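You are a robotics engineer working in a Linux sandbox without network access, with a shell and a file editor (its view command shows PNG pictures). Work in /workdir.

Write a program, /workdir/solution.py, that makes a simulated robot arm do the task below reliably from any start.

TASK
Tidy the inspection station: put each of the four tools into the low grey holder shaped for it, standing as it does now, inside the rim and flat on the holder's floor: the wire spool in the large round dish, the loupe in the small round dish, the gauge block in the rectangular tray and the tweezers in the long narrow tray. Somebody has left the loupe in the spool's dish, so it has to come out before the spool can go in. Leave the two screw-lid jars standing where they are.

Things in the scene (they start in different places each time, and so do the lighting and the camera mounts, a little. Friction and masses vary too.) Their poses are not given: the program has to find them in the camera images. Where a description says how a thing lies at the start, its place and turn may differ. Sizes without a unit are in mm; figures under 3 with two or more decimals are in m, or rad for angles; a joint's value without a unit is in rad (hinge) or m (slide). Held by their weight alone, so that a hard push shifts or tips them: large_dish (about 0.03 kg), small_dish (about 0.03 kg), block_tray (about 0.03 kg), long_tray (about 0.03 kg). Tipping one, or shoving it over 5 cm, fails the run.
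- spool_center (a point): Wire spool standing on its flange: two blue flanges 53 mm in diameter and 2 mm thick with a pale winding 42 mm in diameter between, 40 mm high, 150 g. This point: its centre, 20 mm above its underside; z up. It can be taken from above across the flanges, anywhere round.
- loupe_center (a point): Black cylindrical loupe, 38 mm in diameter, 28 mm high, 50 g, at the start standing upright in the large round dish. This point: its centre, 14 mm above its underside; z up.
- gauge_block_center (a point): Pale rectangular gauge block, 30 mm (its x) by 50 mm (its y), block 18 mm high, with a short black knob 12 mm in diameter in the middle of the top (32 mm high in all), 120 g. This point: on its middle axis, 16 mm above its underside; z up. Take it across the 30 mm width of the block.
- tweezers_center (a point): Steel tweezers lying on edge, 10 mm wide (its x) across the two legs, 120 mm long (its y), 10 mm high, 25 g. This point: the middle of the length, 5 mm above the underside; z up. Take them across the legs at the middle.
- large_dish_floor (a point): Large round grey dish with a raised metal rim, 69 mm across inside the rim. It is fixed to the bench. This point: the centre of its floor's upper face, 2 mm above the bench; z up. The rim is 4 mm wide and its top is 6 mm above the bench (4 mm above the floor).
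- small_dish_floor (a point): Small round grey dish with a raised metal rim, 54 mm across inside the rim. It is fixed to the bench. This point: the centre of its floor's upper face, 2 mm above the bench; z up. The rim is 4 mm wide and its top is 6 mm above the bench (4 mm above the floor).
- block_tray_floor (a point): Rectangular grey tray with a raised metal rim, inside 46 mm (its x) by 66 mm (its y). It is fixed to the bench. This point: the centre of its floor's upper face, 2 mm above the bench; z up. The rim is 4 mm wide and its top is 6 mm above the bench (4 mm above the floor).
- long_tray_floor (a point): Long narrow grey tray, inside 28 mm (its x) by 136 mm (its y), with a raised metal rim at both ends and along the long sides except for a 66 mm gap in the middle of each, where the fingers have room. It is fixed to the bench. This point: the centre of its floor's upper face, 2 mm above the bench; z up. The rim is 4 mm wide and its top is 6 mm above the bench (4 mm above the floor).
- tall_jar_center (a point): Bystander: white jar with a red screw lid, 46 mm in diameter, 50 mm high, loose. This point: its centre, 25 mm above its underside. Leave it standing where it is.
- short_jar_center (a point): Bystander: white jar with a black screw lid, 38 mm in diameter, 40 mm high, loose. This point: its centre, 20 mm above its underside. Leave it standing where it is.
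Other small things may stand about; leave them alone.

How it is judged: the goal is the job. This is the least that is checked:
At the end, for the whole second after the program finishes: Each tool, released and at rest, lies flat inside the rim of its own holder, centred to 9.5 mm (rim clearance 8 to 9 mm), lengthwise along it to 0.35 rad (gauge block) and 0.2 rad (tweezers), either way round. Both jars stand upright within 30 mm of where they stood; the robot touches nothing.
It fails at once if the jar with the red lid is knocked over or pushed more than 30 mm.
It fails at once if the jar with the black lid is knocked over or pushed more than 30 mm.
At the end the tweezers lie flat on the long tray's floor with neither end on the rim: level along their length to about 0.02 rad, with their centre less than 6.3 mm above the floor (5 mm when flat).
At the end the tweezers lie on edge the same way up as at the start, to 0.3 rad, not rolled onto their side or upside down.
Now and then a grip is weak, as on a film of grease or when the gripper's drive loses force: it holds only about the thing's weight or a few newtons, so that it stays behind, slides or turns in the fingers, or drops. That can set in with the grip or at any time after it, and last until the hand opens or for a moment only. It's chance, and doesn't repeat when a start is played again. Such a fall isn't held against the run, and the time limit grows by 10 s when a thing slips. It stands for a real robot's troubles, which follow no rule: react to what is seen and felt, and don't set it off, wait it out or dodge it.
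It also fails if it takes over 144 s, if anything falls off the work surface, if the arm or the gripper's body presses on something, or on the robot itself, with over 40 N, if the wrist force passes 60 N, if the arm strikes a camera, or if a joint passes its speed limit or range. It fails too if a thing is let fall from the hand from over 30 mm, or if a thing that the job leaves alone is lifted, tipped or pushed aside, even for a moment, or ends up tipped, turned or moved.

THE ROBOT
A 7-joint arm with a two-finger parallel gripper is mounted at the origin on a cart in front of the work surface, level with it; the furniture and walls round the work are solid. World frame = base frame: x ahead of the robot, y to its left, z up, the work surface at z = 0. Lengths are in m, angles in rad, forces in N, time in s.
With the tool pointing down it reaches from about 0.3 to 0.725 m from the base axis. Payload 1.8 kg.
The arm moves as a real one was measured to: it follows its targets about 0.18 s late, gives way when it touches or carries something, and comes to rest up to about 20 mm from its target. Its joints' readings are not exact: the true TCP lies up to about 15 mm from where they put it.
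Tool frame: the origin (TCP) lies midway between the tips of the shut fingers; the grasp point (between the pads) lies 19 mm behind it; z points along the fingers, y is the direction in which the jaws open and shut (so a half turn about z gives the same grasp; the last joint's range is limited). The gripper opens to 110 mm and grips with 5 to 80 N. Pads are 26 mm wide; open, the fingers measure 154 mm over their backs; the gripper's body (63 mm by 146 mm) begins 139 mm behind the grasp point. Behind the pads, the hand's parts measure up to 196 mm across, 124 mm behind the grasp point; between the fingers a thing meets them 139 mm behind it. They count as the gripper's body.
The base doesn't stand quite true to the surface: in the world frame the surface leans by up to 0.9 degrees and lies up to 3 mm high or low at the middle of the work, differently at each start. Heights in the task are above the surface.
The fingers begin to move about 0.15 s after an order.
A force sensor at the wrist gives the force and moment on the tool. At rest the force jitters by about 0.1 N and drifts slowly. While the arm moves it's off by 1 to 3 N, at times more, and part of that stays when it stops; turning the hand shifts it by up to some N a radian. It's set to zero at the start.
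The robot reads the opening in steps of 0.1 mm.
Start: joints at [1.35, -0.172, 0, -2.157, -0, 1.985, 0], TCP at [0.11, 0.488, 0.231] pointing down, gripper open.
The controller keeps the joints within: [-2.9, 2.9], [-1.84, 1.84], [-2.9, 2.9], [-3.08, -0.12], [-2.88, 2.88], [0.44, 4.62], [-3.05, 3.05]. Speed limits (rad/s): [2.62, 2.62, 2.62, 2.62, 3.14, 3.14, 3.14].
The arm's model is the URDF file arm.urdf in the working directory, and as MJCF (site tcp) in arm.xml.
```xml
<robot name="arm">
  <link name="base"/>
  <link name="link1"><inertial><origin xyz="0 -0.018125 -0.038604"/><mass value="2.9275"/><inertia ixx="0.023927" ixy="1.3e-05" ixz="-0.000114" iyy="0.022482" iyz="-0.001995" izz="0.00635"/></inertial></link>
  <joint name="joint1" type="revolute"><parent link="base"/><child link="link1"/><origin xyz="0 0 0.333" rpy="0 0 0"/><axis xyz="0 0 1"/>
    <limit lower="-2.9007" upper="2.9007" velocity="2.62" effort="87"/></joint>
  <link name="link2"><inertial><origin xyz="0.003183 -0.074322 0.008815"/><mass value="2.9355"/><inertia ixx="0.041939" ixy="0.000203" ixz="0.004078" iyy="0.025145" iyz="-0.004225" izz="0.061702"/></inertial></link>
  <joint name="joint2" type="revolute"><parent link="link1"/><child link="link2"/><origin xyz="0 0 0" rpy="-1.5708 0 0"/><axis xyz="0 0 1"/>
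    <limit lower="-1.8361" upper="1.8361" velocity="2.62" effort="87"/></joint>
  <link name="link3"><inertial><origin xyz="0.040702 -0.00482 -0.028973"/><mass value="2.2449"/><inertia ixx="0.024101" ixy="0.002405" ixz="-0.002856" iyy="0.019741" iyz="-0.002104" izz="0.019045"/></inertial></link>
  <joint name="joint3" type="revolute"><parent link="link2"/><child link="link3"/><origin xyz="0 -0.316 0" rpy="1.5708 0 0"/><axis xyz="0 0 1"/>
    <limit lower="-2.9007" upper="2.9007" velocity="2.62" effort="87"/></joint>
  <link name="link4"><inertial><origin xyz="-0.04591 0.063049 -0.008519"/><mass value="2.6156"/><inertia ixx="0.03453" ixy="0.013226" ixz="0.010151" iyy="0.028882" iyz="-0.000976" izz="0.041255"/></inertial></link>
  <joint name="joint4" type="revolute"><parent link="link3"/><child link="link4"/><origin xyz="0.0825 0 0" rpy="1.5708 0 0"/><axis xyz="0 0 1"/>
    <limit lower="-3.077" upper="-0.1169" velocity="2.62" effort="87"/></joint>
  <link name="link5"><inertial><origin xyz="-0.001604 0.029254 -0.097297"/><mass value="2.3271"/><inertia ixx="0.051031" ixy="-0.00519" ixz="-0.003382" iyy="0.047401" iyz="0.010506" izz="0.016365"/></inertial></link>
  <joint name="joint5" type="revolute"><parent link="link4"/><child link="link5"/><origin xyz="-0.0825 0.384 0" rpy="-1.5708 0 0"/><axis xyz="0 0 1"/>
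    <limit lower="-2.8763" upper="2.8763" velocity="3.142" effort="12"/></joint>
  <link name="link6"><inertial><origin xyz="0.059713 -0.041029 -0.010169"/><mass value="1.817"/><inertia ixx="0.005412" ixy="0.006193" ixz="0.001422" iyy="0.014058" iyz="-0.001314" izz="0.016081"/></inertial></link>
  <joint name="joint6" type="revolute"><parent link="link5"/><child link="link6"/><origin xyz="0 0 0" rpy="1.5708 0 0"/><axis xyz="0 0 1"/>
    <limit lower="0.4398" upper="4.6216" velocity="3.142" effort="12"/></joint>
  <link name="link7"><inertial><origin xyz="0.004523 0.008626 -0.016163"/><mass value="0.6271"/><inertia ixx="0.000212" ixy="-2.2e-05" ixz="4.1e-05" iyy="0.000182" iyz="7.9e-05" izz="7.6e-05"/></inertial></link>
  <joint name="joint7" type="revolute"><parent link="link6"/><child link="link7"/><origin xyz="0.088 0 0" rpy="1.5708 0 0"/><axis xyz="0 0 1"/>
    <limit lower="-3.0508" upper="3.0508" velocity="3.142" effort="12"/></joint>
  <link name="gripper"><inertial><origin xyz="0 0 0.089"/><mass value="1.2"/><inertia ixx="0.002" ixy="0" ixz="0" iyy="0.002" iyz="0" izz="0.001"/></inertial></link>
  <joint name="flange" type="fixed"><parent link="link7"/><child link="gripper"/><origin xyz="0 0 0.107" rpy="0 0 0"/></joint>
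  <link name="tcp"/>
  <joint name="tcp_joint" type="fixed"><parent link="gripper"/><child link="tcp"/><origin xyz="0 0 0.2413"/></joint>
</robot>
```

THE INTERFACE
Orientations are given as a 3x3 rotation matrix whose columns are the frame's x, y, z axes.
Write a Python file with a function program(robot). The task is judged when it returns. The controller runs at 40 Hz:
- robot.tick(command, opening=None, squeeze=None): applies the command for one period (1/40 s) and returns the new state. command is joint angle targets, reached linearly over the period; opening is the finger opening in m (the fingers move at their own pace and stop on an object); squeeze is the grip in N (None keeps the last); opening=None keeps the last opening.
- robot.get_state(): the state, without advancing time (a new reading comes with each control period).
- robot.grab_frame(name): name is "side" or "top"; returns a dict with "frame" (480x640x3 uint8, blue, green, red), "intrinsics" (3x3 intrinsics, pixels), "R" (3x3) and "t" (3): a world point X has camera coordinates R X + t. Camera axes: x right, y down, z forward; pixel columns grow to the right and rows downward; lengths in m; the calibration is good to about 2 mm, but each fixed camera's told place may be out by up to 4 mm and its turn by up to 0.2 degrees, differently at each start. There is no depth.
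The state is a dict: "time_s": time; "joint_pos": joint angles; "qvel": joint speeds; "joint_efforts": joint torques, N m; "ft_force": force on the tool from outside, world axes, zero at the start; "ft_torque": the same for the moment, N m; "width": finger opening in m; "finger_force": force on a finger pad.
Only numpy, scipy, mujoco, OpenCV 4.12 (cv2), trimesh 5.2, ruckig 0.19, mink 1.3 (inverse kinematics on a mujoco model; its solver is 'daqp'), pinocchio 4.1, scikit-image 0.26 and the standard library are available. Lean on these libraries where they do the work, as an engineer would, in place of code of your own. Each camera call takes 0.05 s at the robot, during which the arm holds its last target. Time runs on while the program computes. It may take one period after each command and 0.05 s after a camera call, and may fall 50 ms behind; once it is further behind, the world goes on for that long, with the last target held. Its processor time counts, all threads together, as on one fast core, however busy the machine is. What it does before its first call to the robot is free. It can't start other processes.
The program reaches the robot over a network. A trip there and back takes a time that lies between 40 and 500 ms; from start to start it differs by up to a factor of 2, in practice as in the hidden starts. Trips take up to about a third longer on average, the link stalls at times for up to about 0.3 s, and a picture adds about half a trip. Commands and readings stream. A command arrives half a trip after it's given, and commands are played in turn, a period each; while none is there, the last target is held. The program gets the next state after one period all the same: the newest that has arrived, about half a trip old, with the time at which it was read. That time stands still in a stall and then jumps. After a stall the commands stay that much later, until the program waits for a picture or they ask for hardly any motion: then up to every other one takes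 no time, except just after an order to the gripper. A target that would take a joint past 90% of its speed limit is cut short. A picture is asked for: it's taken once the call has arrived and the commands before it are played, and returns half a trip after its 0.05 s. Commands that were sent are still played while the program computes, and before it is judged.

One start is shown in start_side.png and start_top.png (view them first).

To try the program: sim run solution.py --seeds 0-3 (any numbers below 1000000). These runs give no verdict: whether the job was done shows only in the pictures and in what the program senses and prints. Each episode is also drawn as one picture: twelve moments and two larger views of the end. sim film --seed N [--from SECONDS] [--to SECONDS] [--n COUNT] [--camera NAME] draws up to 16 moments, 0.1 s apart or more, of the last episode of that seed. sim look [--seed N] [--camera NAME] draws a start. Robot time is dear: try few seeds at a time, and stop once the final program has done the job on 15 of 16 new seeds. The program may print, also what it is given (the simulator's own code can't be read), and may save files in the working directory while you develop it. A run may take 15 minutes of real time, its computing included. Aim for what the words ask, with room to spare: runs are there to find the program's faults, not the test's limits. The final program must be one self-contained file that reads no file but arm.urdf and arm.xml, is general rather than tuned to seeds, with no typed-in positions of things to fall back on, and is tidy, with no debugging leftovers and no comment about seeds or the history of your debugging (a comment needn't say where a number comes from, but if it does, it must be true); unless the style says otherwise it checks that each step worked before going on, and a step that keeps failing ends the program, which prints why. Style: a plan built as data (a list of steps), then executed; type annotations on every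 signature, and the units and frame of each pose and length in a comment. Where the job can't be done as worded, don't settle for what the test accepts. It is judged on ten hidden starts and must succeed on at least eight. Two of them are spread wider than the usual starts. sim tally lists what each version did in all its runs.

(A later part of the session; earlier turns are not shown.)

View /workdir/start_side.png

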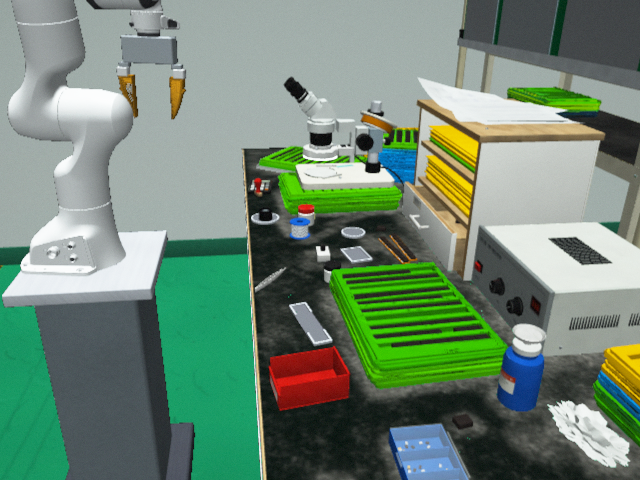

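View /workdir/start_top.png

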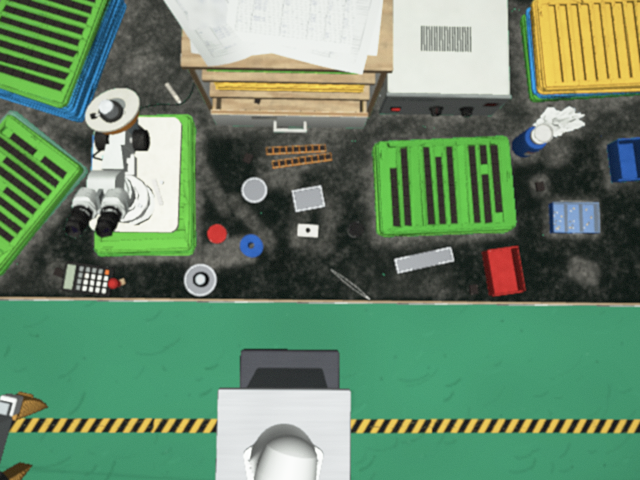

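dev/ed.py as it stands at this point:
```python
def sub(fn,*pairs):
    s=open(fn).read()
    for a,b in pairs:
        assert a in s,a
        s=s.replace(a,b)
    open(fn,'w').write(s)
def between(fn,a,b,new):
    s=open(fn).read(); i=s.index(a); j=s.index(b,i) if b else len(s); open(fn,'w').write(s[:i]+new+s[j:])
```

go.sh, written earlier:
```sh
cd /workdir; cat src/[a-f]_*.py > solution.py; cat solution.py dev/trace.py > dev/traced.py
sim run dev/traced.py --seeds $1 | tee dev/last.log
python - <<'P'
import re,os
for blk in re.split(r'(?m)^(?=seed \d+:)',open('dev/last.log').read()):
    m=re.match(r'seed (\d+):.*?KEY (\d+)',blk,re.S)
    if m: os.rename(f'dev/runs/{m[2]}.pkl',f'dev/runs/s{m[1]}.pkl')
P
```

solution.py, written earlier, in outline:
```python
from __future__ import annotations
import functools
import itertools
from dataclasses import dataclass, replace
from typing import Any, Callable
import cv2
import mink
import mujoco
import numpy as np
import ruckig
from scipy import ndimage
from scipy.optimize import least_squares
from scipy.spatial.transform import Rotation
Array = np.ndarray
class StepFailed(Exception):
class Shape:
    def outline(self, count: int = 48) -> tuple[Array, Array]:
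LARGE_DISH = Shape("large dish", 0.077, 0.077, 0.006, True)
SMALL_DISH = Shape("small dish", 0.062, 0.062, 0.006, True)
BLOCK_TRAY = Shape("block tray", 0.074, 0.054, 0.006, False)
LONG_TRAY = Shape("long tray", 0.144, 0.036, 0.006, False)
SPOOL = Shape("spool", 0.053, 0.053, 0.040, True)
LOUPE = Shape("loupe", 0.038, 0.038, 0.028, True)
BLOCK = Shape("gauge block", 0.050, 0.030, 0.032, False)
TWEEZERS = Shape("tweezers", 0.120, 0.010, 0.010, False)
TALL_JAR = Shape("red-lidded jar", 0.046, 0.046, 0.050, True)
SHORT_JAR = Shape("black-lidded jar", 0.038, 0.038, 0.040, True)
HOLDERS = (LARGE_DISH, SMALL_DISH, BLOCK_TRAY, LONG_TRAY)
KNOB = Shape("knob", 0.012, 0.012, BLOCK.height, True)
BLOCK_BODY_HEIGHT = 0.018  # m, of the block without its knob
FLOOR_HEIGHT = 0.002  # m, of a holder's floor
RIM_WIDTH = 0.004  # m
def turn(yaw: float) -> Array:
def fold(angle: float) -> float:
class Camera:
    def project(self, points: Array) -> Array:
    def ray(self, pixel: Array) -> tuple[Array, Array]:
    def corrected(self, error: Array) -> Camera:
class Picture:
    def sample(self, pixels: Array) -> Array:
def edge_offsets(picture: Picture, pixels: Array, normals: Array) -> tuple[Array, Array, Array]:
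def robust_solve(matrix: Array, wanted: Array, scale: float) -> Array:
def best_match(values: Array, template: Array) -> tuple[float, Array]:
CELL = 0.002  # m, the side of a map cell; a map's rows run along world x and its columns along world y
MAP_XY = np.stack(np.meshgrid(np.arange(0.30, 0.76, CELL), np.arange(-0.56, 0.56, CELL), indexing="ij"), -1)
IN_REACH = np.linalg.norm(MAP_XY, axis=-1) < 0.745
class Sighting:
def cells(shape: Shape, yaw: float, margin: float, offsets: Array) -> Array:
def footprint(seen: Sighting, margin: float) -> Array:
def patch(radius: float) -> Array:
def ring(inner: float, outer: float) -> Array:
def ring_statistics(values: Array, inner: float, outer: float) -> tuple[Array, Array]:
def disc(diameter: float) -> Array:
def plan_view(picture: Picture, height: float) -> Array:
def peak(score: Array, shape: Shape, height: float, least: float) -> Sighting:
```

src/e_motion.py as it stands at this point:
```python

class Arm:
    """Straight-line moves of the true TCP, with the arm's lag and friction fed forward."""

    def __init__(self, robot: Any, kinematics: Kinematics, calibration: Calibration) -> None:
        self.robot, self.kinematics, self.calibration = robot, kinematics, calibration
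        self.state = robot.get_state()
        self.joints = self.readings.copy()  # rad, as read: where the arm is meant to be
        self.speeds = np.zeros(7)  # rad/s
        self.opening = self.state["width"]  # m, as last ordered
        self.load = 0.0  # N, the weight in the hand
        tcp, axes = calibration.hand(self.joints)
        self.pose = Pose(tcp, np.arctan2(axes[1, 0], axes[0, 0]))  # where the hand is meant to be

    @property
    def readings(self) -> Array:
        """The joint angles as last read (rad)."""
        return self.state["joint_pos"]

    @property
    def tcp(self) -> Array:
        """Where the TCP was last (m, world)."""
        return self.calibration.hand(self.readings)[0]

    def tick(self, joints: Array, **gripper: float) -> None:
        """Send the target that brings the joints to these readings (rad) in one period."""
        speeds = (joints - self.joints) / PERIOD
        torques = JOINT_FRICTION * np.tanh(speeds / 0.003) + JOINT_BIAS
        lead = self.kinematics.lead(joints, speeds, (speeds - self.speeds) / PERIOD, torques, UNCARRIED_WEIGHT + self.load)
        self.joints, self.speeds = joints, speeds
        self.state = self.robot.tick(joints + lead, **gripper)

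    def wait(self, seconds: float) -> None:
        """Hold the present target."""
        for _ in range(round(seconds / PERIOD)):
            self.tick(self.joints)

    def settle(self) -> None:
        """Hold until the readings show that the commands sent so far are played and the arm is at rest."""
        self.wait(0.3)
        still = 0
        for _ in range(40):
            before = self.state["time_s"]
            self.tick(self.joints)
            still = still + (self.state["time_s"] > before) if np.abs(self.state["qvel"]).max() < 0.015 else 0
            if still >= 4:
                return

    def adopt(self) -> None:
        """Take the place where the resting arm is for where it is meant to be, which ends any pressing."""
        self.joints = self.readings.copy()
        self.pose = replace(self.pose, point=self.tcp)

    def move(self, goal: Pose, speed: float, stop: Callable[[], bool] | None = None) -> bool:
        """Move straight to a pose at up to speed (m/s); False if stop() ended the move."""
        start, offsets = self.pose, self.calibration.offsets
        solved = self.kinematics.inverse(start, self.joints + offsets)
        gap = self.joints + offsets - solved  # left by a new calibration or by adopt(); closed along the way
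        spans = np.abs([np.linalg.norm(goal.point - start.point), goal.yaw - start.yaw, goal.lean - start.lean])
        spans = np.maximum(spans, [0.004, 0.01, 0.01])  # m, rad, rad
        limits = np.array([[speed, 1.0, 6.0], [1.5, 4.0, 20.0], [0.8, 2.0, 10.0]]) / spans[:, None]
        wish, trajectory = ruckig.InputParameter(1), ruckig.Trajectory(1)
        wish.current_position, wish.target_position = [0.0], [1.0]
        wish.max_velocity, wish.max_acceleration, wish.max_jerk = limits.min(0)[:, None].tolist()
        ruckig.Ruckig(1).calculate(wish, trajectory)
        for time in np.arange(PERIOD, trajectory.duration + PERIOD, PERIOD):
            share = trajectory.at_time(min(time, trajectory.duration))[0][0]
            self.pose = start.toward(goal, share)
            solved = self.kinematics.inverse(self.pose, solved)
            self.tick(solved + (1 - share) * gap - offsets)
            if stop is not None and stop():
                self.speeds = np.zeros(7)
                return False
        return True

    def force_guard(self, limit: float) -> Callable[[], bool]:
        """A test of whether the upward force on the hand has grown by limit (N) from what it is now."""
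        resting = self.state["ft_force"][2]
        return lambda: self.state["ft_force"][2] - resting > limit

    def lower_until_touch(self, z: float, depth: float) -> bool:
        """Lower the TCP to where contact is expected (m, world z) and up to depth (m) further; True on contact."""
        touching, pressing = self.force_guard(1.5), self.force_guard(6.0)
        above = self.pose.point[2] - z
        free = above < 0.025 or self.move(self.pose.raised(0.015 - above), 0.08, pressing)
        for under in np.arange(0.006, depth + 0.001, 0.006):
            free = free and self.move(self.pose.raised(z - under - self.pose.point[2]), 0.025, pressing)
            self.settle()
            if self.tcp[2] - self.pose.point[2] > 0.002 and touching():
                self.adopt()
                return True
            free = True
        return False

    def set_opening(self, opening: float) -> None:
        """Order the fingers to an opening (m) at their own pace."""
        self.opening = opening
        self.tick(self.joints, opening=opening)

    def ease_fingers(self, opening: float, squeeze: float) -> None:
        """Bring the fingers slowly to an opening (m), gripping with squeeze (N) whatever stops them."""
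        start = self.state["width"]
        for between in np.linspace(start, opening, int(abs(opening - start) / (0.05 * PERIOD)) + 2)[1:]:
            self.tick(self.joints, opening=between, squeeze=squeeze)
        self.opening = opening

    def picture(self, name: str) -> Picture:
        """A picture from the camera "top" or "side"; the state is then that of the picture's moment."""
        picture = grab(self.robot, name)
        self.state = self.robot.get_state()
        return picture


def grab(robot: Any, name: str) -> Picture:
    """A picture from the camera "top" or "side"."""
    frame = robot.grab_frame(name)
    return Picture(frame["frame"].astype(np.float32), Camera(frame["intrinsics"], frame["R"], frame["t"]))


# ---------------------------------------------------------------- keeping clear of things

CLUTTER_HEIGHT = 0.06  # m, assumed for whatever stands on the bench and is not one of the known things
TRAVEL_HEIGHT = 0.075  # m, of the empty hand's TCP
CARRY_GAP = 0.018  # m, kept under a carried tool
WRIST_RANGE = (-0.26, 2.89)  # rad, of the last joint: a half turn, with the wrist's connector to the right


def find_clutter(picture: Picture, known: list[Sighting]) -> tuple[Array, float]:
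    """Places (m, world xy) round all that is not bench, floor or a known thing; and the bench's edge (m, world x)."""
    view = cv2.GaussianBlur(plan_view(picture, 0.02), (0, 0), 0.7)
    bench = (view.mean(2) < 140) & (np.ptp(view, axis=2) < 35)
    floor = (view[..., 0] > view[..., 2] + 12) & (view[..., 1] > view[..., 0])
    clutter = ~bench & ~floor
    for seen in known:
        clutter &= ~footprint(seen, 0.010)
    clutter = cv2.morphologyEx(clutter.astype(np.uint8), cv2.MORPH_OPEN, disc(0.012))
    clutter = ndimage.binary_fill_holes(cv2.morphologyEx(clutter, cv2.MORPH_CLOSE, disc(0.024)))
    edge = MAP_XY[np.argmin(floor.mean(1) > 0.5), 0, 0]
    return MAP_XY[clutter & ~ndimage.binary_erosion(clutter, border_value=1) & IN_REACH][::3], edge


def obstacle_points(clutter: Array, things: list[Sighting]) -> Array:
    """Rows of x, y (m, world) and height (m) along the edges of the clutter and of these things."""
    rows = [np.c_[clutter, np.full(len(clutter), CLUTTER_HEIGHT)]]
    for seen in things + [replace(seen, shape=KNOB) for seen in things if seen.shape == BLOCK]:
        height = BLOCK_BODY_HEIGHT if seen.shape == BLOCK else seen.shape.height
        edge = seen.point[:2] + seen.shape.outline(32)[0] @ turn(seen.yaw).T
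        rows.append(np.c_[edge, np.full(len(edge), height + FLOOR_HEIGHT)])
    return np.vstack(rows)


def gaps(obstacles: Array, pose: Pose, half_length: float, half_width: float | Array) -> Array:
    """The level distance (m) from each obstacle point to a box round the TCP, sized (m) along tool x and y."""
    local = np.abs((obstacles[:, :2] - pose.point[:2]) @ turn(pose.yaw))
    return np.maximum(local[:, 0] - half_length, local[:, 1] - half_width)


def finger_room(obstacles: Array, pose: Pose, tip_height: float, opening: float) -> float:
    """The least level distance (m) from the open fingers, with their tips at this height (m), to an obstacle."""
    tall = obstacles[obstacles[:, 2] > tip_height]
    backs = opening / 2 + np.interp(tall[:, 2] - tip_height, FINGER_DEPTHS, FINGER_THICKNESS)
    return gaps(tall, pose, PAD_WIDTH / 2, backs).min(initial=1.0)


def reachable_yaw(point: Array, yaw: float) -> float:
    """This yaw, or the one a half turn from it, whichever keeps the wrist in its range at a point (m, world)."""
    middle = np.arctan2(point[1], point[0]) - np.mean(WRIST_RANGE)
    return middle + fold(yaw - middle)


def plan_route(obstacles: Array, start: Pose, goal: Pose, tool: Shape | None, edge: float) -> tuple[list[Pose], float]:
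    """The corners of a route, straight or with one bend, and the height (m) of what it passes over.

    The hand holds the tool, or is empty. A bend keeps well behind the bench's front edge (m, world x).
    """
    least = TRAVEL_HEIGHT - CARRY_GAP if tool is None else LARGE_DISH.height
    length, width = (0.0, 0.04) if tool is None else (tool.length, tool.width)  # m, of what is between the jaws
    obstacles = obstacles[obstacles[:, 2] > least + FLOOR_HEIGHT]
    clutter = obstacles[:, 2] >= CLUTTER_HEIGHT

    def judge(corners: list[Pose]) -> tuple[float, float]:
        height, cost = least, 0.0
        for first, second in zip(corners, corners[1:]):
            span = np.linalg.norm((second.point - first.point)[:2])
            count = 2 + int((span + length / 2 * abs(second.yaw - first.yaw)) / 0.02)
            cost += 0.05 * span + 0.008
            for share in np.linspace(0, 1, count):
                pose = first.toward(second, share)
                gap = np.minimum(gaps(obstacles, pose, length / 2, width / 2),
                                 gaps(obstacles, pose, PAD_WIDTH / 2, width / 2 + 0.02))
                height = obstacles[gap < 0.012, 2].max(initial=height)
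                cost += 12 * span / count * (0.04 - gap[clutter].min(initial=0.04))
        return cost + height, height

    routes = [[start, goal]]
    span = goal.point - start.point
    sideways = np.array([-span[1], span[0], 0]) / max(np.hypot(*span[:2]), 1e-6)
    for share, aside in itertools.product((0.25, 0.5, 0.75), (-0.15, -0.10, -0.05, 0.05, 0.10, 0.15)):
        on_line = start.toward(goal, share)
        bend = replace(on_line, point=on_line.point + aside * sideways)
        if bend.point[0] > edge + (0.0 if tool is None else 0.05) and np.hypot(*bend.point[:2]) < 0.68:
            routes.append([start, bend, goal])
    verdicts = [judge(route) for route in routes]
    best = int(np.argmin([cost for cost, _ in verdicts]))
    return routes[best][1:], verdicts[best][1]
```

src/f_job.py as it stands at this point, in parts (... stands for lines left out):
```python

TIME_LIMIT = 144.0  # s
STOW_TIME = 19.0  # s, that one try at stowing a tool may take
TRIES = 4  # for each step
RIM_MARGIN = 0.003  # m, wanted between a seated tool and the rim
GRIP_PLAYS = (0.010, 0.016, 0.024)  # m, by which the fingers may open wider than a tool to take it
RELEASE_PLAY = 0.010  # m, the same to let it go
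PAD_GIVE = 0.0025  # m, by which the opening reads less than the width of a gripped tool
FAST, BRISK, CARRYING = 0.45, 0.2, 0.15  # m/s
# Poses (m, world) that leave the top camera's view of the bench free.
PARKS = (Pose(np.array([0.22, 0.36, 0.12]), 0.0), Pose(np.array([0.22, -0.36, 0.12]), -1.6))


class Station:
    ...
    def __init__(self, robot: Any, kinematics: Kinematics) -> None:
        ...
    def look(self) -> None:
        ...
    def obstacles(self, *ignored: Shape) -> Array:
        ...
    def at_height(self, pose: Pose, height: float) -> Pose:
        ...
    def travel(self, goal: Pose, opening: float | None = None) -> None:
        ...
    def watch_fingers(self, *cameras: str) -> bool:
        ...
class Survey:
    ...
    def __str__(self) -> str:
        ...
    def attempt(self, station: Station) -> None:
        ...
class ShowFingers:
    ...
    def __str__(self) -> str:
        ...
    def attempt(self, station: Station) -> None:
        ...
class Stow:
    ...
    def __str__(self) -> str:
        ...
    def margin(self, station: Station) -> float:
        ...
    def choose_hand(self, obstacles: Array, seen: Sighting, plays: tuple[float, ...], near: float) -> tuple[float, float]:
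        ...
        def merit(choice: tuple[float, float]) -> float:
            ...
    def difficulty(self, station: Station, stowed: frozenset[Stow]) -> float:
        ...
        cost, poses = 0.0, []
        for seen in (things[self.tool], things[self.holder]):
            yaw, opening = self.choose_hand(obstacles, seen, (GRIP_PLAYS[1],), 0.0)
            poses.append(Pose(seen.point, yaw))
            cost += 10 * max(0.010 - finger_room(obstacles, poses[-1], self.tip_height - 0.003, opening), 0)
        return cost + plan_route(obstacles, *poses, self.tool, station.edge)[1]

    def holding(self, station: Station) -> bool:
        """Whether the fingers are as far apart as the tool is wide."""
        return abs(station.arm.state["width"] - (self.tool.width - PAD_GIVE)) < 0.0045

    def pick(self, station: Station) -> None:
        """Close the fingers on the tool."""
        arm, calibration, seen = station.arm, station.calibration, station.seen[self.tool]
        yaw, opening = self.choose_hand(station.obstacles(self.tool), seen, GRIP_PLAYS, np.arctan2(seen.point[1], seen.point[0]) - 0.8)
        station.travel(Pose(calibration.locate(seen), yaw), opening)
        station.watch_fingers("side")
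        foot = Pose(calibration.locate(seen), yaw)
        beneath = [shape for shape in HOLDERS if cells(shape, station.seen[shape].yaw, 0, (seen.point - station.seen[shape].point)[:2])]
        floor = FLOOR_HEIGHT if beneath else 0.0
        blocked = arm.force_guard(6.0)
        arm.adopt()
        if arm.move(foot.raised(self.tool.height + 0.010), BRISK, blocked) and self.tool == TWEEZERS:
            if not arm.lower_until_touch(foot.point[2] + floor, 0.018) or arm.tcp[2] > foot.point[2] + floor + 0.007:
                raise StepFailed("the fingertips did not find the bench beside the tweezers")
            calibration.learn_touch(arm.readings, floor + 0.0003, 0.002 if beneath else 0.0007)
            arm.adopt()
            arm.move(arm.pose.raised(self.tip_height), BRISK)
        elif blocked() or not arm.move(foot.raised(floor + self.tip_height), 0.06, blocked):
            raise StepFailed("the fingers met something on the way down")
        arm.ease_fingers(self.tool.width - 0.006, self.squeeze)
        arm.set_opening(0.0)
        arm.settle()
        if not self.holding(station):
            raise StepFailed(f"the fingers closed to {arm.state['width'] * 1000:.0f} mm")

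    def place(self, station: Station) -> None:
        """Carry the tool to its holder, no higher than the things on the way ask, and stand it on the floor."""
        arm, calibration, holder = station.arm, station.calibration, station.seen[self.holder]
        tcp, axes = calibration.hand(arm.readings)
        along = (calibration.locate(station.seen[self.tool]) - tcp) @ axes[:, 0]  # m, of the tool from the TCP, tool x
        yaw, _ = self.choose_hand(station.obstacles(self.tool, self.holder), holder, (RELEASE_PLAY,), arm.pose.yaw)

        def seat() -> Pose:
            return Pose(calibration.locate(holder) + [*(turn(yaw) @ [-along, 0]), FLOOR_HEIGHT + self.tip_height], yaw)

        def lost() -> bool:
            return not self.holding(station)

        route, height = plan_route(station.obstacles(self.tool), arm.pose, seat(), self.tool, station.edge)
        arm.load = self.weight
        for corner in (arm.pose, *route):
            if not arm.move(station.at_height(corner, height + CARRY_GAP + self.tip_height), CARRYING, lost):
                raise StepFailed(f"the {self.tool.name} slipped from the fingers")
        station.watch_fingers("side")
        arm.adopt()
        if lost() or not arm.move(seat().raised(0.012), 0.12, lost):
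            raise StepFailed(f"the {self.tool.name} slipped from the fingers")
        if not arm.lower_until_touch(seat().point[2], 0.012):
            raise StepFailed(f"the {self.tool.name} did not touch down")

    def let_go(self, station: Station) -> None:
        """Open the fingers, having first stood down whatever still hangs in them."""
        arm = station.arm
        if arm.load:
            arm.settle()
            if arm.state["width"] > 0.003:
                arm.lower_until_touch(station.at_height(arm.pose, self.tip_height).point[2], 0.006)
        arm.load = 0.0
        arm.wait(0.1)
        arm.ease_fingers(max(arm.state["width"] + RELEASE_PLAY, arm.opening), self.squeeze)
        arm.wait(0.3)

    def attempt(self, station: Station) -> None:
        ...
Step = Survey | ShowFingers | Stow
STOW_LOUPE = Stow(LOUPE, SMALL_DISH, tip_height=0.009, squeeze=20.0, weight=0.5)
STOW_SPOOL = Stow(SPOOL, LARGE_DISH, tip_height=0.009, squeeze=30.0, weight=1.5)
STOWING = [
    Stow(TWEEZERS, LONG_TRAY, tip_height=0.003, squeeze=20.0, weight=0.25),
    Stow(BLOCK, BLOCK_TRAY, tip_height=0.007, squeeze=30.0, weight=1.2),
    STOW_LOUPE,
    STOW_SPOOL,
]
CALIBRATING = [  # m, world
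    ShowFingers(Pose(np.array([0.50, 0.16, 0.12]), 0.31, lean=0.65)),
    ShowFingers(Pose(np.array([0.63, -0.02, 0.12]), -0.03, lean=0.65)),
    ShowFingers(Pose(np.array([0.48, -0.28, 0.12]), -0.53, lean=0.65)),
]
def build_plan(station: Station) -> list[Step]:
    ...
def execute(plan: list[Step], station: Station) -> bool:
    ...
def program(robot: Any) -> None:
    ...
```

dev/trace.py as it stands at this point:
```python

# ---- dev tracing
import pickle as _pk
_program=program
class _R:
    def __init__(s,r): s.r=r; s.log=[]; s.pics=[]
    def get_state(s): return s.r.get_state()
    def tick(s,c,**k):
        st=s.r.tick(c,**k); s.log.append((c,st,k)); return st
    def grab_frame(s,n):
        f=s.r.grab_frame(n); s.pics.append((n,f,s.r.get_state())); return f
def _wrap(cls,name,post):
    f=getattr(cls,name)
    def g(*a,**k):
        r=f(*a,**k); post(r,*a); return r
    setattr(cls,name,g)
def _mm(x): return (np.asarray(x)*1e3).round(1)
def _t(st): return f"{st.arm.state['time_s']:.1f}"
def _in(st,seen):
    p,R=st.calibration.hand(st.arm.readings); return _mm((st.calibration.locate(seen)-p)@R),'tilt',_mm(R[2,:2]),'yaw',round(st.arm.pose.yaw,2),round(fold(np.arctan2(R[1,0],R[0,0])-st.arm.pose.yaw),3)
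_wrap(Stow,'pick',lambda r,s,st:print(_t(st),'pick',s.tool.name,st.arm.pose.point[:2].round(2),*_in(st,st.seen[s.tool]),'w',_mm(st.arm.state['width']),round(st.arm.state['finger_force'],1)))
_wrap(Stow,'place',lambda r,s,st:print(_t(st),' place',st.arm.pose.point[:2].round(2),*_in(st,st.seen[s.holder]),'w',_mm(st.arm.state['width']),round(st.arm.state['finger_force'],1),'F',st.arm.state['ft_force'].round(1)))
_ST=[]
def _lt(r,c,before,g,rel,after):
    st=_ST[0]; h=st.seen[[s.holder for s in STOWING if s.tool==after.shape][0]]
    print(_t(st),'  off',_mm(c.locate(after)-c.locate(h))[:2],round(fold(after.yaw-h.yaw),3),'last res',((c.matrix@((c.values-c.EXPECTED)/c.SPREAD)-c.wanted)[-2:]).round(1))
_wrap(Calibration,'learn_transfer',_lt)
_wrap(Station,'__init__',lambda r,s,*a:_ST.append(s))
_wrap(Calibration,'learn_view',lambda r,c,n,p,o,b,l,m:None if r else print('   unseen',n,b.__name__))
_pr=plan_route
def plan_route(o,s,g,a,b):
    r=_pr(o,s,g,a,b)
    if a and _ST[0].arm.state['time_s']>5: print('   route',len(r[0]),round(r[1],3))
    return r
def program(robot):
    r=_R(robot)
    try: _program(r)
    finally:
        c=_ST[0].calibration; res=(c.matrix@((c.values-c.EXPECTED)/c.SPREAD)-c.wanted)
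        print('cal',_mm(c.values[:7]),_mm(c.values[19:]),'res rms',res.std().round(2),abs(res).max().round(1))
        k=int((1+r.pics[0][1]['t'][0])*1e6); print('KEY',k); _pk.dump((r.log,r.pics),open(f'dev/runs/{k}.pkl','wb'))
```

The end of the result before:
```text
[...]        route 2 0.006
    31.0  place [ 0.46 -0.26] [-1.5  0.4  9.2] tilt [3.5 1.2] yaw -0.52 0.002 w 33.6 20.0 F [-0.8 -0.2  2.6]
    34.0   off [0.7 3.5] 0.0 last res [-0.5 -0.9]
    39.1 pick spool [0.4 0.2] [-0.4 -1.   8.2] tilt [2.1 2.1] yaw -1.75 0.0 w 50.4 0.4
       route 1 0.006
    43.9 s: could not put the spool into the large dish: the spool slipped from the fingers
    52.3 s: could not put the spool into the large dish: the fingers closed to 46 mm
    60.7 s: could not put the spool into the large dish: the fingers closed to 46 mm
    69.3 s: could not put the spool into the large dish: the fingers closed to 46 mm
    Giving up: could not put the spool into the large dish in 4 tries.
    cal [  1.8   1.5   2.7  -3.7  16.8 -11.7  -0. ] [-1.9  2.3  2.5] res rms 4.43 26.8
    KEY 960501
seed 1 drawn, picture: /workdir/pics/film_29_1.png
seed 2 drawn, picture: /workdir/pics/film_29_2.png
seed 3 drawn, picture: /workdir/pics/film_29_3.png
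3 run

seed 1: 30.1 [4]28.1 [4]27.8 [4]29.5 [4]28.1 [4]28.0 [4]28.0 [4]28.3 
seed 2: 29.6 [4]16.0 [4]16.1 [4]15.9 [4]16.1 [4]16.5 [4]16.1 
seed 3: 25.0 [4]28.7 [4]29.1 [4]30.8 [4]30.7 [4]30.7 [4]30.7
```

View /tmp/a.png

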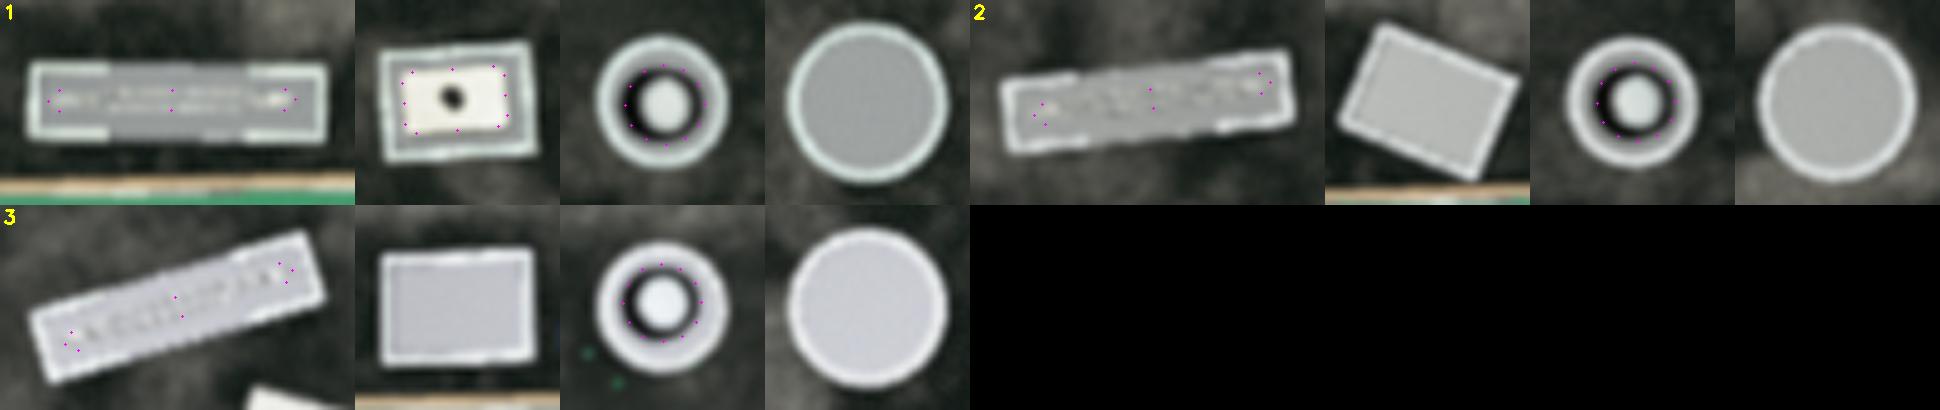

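```bash
cd /workdir; cat > dev/l1.py <<'E'
import sys,pickle; sys.path.insert(0,'.')
from solution import *
mk=lambda f:Picture(f['frame'].astype('f4'),Camera(f['intrinsics'],f['R'],f['t']))
A=[];ims=[];im2=[]
for k in range(20):
    d=pickle.load(open(f'dev/stills/{k}.pkl','rb')); P=mk(d['top'][0]); S=mk(d['side'][0]); l=find_loupe(P); H=find_holders(P)
    o,dr=P.camera.ray(P.camera.project(l.point)); sl=-dr[:2]/dr[2]
    g=fit_outline(P,Sighting(LOUPE,l.point-[*(sl*.012),0]),lambda a,b:paler_inside(b,a)); A.append(np.r_[sl,(l.point-g.point)[:2]*1e3])
    if k in (5,6,8,11,16,17):
      for Q,L in ((P,ims),(S,im2)):
        c=Q.camera.project(l.point-[0,0,.012]); im=cv2.resize(cv2.getRectSubPix(Q.image,(41,41),tuple(map(float,c))),None,fx=7,fy=7,interpolation=cv2.INTER_CUBIC).clip(0,255).astype('u1')
        for z in (.002,.03):
          for u in Q.camera.project(np.c_[LOUPE.outline(16)[0]+l.point[:2],np.full(16,z)]): cv2.circle(im,tuple(((u-c+20.5)*7-.5).round().astype(int)),1,(255,0,255) if z>.01 else (0,255,0),-1)
        L.append(im)
A=np.array(A); print(A.round(2)); print(np.polyfit(A[:,:2].ravel(),A[:,2:].ravel(),1))
cv2.imwrite('/tmp/a.png',np.vstack([np.hstack(ims),np.hstack(im2)]))
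log,pics=pickle.load(open('dev/runs/s2.pkl','rb'))
for c,s,k in log:
    if 42<s['time_s']<43.2 or 56.9<s['time_s']<58.6: print(round(s['time_s'],2),s['width'],round(s['finger_force'],1),k)
E
python dev/l1.py
```

View /tmp/a.png

```text
[[ 0.18  0.12  0.48  0.47]
 [ 0.12 -0.07  0.63 -0.33]
 [ 0.13  0.13  0.33  0.63]
 [ 0.1   0.09  0.36  0.33]
 [ 0.17 -0.05  0.5  -0.25]
 [ 0.02  0.26  0.1   0.77]
 [ 0.02 -0.17  0.26 -0.72]
 [ 0.05 -0.23  0.17 -0.72]
 [ 0.06 -0.25  0.24 -0.72]
 [ 0.17 -0.05  0.76 -0.08]
 [ 0.17  0.12  0.66 -0.19]
 [ 0.05 -0.26  0.66 -0.6 ]
 [ 0.06 -0.2   0.27 -0.76]
 [ 0.18 -0.04  0.81 -0.16]
 [ 0.19  0.12  0.6  -0.19]
 [ 0.16  0.1   0.67  0.32]
 [ 0.06 -0.22  0.21 -0.75]
 [ 0.    0.26 -0.29  1.18]
 [ 0.15 -0.07  0.38  0.  ]
 [ 0.15 -0.04  0.67 -0.26]]
[3.30675026 0.0157784 ]
42.03 0.04565 30.0 {}
42.05 0.04565 30.0 {}
42.08 0.04565 30.0 {}
42.1 0.04565 30.0 {}
42.12 0.04587 25.9 {}
42.15 0.04664 19.3 {}
42.17 0.047080000000000004 15.8 {}
42.17 0.047080000000000004 15.8 {}
42.19 0.04796 9.7 {}
42.22 0.04895 4.7 {}
42.27 0.05126 0.2 {}
42.29 0.05192 0.0 {}
42.31 0.05269 0.0 {}
42.33 0.053790000000000004 0.0 {}
42.38 0.055 0.0 {}
42.41 0.055220000000000005 0.0 {}
42.43 0.05544 0.0 {}
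42.46 0.05555 0.0 {}
42.48 0.05555 0.0 {}
42.48 0.05555 0.0 {}
42.5 0.05555 0.0 {}
42.52 0.05566 0.0 {}
42.58 0.05566 0.0 {}
42.59 0.05566 0.0 {}
42.62 0.05566 0.0 {}
42.64 0.05566 0.0 {}
42.67 0.05566 0.0 {}
42.69 0.05566 0.0 {}
42.73 0.05566 0.0 {}
42.76 0.05566 0.0 {}
42.77 0.05566 0.0 {}
42.8 0.05566 0.0 {}
42.83 0.05566 0.0 {}
42.85 0.05566 0.0 {}
42.88 0.05566 0.0 {}
42.91 0.05566 0.0 {}
42.93 0.05566 0.0 {}
42.96 0.05566 0.0 {}
42.98 0.05566 0.0 {}
43.01 0.05566 0.0 {}
43.02 0.05566 0.0 {}
43.05 0.05566 0.0 {}
43.08 0.05566 0.0 {}
43.09 0.05566 0.0 {}
43.12 0.05566 0.0 {}
43.16 0.05566 0.0 {}
43.18 0.05566 0.0 {}
56.92 0.077 0.0 {'opening': np.float64(0.055749999999999994), 'squeeze': 30.0}
56.94 0.077 0.0 {'opening': np.float64(0.0545), 'squeeze': 30.0}
56.97 0.07667 0.0 {'opening': np.float64(0.05325), 'squeeze': 30.0}
56.99 0.07590000000000001 0.0 {'opening': np.float64(0.052), 'squeeze': 30.0}
57.02 0.07491 0.0 {'opening': np.float64(0.05075), 'squeeze': 30.0}
57.05 0.07359 0.0 {'opening': np.float64(0.0495), 'squeeze': 30.0}
57.08 0.07238 0.0 {'opening': np.float64(0.04825), 'squeeze': 30.0}
57.09 0.07161000000000001 0.0 {'opening': np.float64(0.047), 'squeeze': 30.0}
57.12 0.0704 0.0 {'opening': 0.0}
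57.14 0.06908 0.0 {}
57.17 0.06787 0.0 {}
57.19 0.06666 0.0 {}
57.22 0.06545000000000001 0.0 {}
57.24 0.06413 0.0 {}
57.26 0.06336 0.0 {}
57.28 0.062040000000000005 0.0 {}
57.31 0.06083 0.0 {}
57.35 0.05885 0.0 {}
57.38 0.057530000000000005 0.0 {}
57.38 0.05709 0.0 {}
57.39 0.05665 0.0 {}
57.42 0.05544 0.0 {}
57.46 0.05335 0.3 {}
57.48 0.05203 0.1 {}
57.52 0.050050000000000004 0.7 {}
57.55 0.04884 3.4 {}
57.57 0.04675 22.2 {}
57.59 0.04576 30.0 {}
57.62 0.04576 30.0 {}
57.64 0.04576 30.0 {}
57.67 0.04576 30.0 {}
57.69 0.04576 30.0 {}
57.72 0.04576 30.0 {}
57.74 0.04576 30.0 {}
57.76 0.04576 30.0 {}
57.78 0.04576 30.0 {}
57.79 0.04576 30.0 {}
57.79 0.04576 30.0 {}
57.88 0.04576 30.0 {}
57.9 0.04576 30.0 {}
57.92 0.04576 30.0 {}
57.93 0.04576 30.0 {}
57.96 0.04576 30.0 {}
57.98 0.04576 30.0 {}
58.02 0.04576 30.0 {}
58.02 0.04576 30.0 {}
58.02 0.04576 30.0 {}
58.02 0.04576 30.0 {}
58.12 0.04576 30.0 {}
58.14 0.04576 30.0 {}
58.17 0.04576 30.0 {}
58.2 0.04576 30.0 {}
58.23 0.04576 30.0 {}
58.25 0.04576 30.0 {}
58.27 0.04576 30.0 {}
58.29 0.04576 30.0 {}
58.32 0.04576 30.0 {}
58.34 0.04576 30.0 {}
58.36 0.04576 30.0 {}
58.38 0.04576 30.0 {}
58.4 0.04576 30.0 {}
58.44 0.04576 30.0 {}
58.47 0.04576 30.0 {}
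58.5 0.04576 30.0 {}
58.52 0.04576 30.0 {}
58.55 0.04576 30.0 {}
58.58 0.04576 30.0 {}
```

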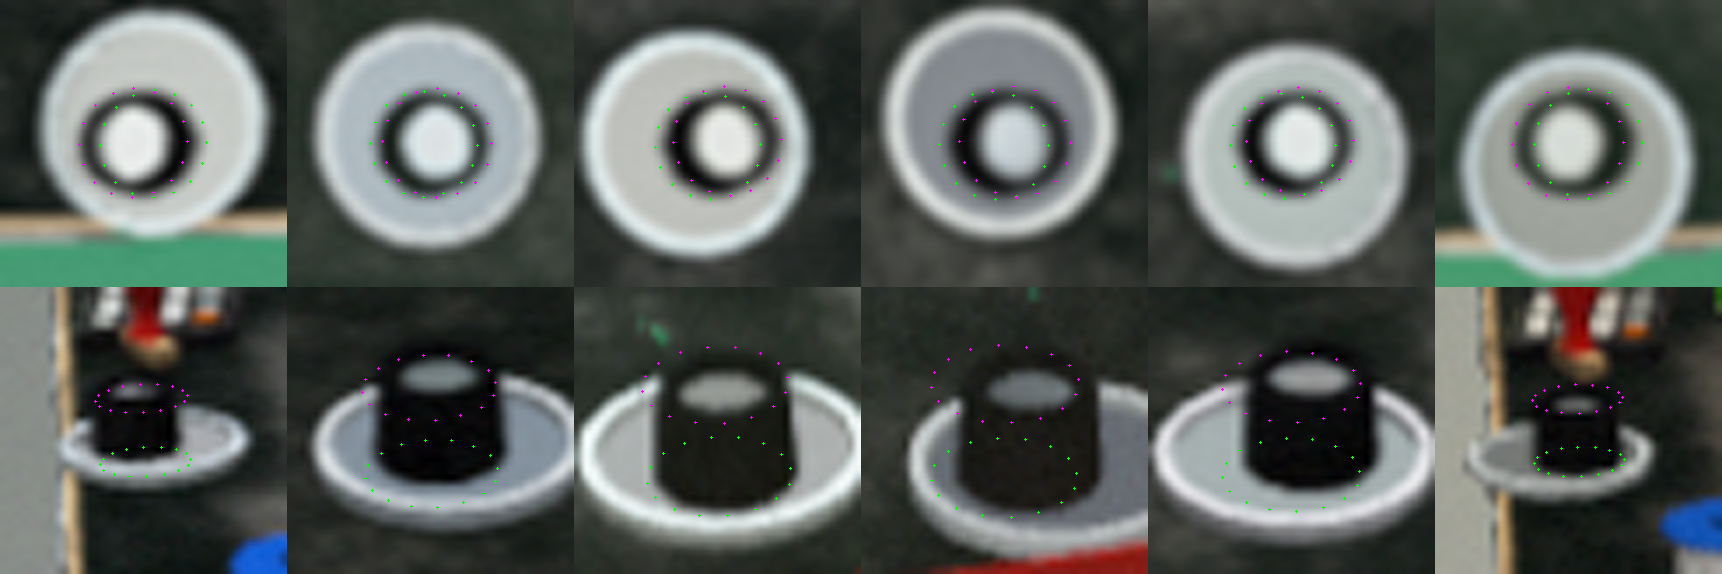

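```bash
cd /workdir; python - <<'E'
import sys; sys.path.insert(0,'dev')
from ed import *
sub('src/e_motion.py',('''    def picture(self''','''    def grip(self, width: float, squeeze: float) -> bool:
        """Close on a thing of this width (m); False if the fingers do not come to press with squeeze (N)."""
        self.ease_fingers(max(width - 0.010, 0.0), squeeze)
        self.set_opening(0.0)
        firm = 0
        for _ in range(60):
            self.tick(self.joints)
            firm = firm + 1 if self.state["finger_force"] > 0.8 * squeeze else 0
            if firm >= 5:
                return True
        return False

    def picture(self'''))
between('src/f_job.py','    def holding(self','    def pick','')
between('src/f_job.py','        arm.ease_fingers(self.tool.width - 0.006','    def place','''        if not arm.grip(self.tool.width, self.squeeze):
            raise StepFailed(f"the grip is weak, {arm.state['finger_force']:.1f} N")
        if not max(self.tool.width - PAD_GIVE, 0.004) < arm.state["width"] < self.tool.width + 0.003:
            raise StepFailed(f"the fingers closed to {arm.state['width'] * 1000:.0f} mm")

''')
sub('src/f_job.py',("PAD_GIVE = 0.0025  # m, by which the opening reads less than the width of a gripped tool","PAD_GIVE = 0.010  # m, by which the opening may read less than the width of a gripped tool"),
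("            return not self.holding(station)",'            return arm.state["width"] < gripped - 0.005'),
("        tcp, axes = calibration.hand(arm.readings)\n",'        tcp, axes = calibration.hand(arm.readings)\n        gripped = arm.state["width"]  # m\n'),
('arm.ease_fingers(max(arm.state["width"] + RELEASE_PLAY, arm.opening), self.squeeze)','arm.ease_fingers(max(max(arm.state["width"], self.tool.width) + RELEASE_PLAY, arm.opening), self.squeeze)'))
sub('dev/trace.py',("_wrap(Calibration,'learn_transfer',_lt)","""_o=Calibration.learn_transfer
def _n(c,b,g,r,a):
    def ih(s,q): p,R=c.hand(q); return (c.locate(s)-p)[:2]@R[:2,:2]
    print('      surprise world',_mm(c.hand(r)[1][:2,:2]@(ih(a,r)-ih(b,g)*[1,0]))); _o(c,b,g,r,a); _lt(None,c,b,g,r,a)
Calibration.learn_transfer=_n"""))
E
bash dev/go.sh 2-5; python dev/v2.py 2 3 4 5
```

View /tmp/a.png

```text
seed 2: ran (90.53 s, 2.29 s of it while the program computed)
  peaks (forces smoothed over 0.04 s; joint_speed as a share of its limit): {'wrist_N': 6.83, 'joint_speed': 0.47}
  printed:
    13.7 pick tweezers [ 0.46 -0.25] [-0.3 -0.2  1.9] tilt [1.4 1. ] yaw -1.65 0.001 w 7.4 20.0
       route 2 0.006
    17.7 s: could not put the tweezers into the long tray: the tweezers slipped from the fingers
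    23.4 pick tweezers [ 0.46 -0.25] [-0.2  0.3  2.5] tilt [1.4 0.8] yaw -1.64 0.001 w 6.2 20.0
       route 2 0.006
    27.4 s: could not put the tweezers into the long tray: the tweezers slipped from the fingers
    33.1 pick tweezers [ 0.46 -0.25] [-1.1  0.1  2.8] tilt [1.5 0.6] yaw -1.62 0.001 w 6.2 20.0
       route 2 0.006
    37.9  place [ 0.53 -0.11] [-1.5  0.9  4.4] tilt [ 3.2 -2.3] yaw -1.5 0.001 w 6.3 20.0 F [-1.3  0.4  2.3]
          surprise world [-0.  -0.9]
    41.1   off [ 0.9 -1.4] 0.012 last res [0.6 0.1]
    45.9 pick loupe [0.54 0.11] [-0.5 -0.8 10.8] tilt [2.3 1.9] yaw -0.7 0.002 w 32.1 19.9
       route 1 0.012
    52.4  place [ 0.43 -0.38] [-1.5 -0.2 12. ] tilt [4.5 2.2] yaw -0.7 0.001 w 32.1 20.0 F [-1.3  0.4  2.9]
          surprise world [-0.2  4.2]
    55.3   off [0.1 3.8] 0.0 last res [-1.6 -2.2]
    64.0 s: could not put the spool into the large dish: the fingers closed to 40 mm
    72.2 s: could not put the spool into the large dish: the fingers closed to 40 mm
    80.5 s: could not put the spool into the large dish: the fingers closed to 40 mm
    89.0 s: could not put the spool into the large dish: the fingers closed to 40 mm
    Giving up: could not put the spool into the large dish in 4 tries.
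    cal [ 2.8  2.4  3.1 -1.9 20.8 -7.   0. ] [ 0.6  4.4 12.1] res rms 0.88 1.9
    KEY 967882
seed 3: ran (72.52 s, 1.82 s of it while the program computed)
  peaks (forces smoothed over 0.04 s; joint_speed as a share of its limit): {'wrist_N': 7.99, 'joint_speed': 0.52}
  printed:
       unseen side is_pale
    13.6 pick tweezers [ 0.47 -0.03] [-2.1 -1.4  3.1] tilt [2. 1.] yaw -0.14 0.001 w 7.4 20.0
       route 1 0.006
    17.7  place [ 0.58 -0.11] [-2.8 -0.2  6.9] tilt [ 2.7 -0.2] yaw -1.3 0.001 w 7.4 20.0 F [-2.1 -0.3  5.1]
          surprise world [ 0.6 -1.3]
    21.0   off [ 0.7 -2.4] 0.005 last res [ 0.5 -0.4]
    25.6 pick loupe [0.51 0.06] [-0.8 -0.7 10.5] tilt [2.5 1.6] yaw -1.57 0.0 w 33.6 19.9
       route 2 0.006
    31.2  place [ 0.46 -0.26] [-1.7  0.4  9.4] tilt [3.5 1.3] yaw -0.52 0.003 w 33.6 20.0 F [-0.8 -0.2  2.4]
          surprise world [0.7 3.7]
    34.2   off [1.5 3.8] 0.0 last res [-0.6 -1.6]
    39.5 pick spool [0.4 0.2] [-0.3 -1.1  8.2] tilt [1.5 2.6] yaw -1.75 -0.001 w 45.8 30.0
       route 1 0.006
    44.4 s: could not put the spool into the large dish: the spool slipped from the fingers
    53.1 s: could not put the spool into the large dish: the fingers closed to 40 mm
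    62.0 s: could not put the spool into the large dish: the fingers closed to 40 mm
    70.9 s: could not put the spool into the large dish: the fingers closed to 40 mm
    Giving up: could not put the spool into the large dish in 4 tries.
    cal [  1.8   0.9   2.9  -3.4  15.8 -11.6  -0. ] [-1.8  3.4  2.7] res rms 4.37 26.5
    KEY 960501
seed 4: ran (70.64 s, 1.82 s of it while the program computed)
  peaks (forces smoothed over 0.04 s; joint_speed as a share of its limit): {'wrist_N': 6.99, 'joint_speed': 0.7}
  printed:
       unseen side is_pale
    13.5 pick loupe [ 0.63 -0.11] [-1.4 -0.8 11.5] tilt [3. 1.] yaw -2.27 0.0 w 33.1 20.0
       route 2 0.042
    20.3  place [ 0.44 -0.39] [-0.3 -0.4 11.3] tilt [ 0.4 -0.9] yaw -2.27 0.001 w 33.1 20.0 F [1.2 1.1 2.7]
          surprise world [-0.5  4. ]
    23.2   off [-1.4  4.5] 0.0 last res [-1.6  2.3]
    28.2 pick spool [0.49 0.03] [-0.  -0.1  8.7] tilt [1. 1.] yaw -0.7 0.002 w 45.7 30.0
       route 1 0.034
    33.0  place [ 0.63 -0.11] [-1.2 -0.6  9.8] tilt [4.8 2. ] yaw -0.17 0.002 w 45.7 30.0 F [-0.3  1.3  1.2]
          surprise world [-3.1  1.1]
    37.3   off [-2.4  0.4] 0.0 last res [-2.2 -0.3]
    42.2 pick gauge block [ 0.56 -0.03] [-1.4 -0.1  6.5] tilt [ 3.5 -0.3] yaw -2.78 0.0 w 27.6 29.9
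       route 2 0.006
    47.8  place [0.41 0.25] [-1.6  0.7  9.3] tilt [-0.1 -1.8] yaw -1.6 0.001 w 27.6 30.0 F [0.9 0.8 1.9]
          surprise world [0.8 0.8]
    51.2   off [1.5 0.6] 0.007 last res [-0.5 -0.6]
    57.9 pick tweezers [ 0.43 -0.26] [-1.5 -0.8  2.8] tilt [1.7 1.2] yaw -0.59 0.001 w 7.4 20.0
       route 2 0.006
    64.8  place [0.6  0.11] [-1.7  1.5  3.6] tilt [ 1.1 -4.9] yaw -1.65 0.001 w 7.4 20.0 F [0.9 1.  4.4]
          surprise world [-0.   3.9]
    69.0   off [1.4 3.6] 0.004 last res [-2.3  0.3]
    Done. Clear of the rims: tweezers 4.3 mm, gauge block 6.3 mm, loupe 3.3 mm, spool 5.6 mm
    cal [ 0.7  7.2  3.  -3.1 20.1 -6.   0. ] [ 1.4 -5.6 -2.4] res rms 0.96 2.3
    KEY 961834
seed 5: ran (46.26 s, 1.67 s of it while the program computed)
  peaks (forces smoothed over 0.04 s; joint_speed as a share of its limit): {'wrist_N': 6.48, 'joint_speed': 0.74}
  printed:
       unseen side is_pale
    12.0 pick gauge block [ 0.47 -0.18] [-0.2 -0.3  7. ] tilt [1.4 2.1] yaw -0.32 0.001 w 27.6 30.0
       route 1 0.006
    16.3  place [ 0.56 -0.11] [-0.7 -0.4 11.6] tilt [2.1 0.1] yaw -1.89 0.001 w 25.2 30.0 F [-0.7 -1.4  4. ]
          surprise world [ 0.4 -2. ]
    19.5   off [-0.6 -2.4] 0.013 last res [ 0.5 -0.7]
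    25.2 pick tweezers [ 0.45 -0.05] [-1.   0.1  3. ] tilt [2.  0.2] yaw -2.68 0.001 w 6.3 20.0
       route 1 0.006
    29.5 s: could not put the tweezers into the long tray: the tweezers slipped from the fingers
    35.3 pick tweezers [ 0.45 -0.05] [-0.7 -0.5  2.9] tilt [2.4 0.5] yaw -2.66 0.0 w 6.4 20.0
       route 1 0.006
    40.3  place [ 0.46 -0.33] [-1.2  0.8  3.9] tilt [ 3.6 -0.9] yaw -1.37 0.003 w 6.4 20.0 F [ 0.4 -1.2  1.9]
    43.1 s: could not put the tweezers into the long tray: the tweezers is not to be seen standing within reach
    44.0 s: could not put the tweezers into the long tray: the tweezers is not to be seen standing within reach
    44.7 s: could not put the tweezers into the long tray: the tweezers is not to be seen standing within reach
    Giving up: could not put the tweezers into the long tray in 4 tries.
    cal [ 1.7  2.1  2.3 -3.2 17.3 -7.7 -0. ] [-0.9 11.6  8.8] res rms 0.69 1.7
    KEY 960074
seed 2 drawn, picture: /workdir/pics/film_33_2.png
seed 3 drawn, picture: /workdir/pics/film_33_3.png
seed 4 drawn, picture: /workdir/pics/film_33_4.png
seed 5 drawn, picture: /workdir/pics/film_33_5.png
4 run

seed 2: 29.6 [4]32.0 [4]33.0 [4]15.7 [4]15.7 [4]15.9 [4]15.5 [4]15.7 [4]15.6 
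seed 3: 25.0 [4]26.9 [4]26.9 [4]28.1 [4]28.2 [4]28.3 [4]28.5 
seed 4: 30.0 [4]33.4 [4]33.6 [4]33.8 [4]25.6 
seed 5: 32.6 [4]35.1 [4]35.9 [4]10.5 X [4]10.8 X [4]11.0 X
```

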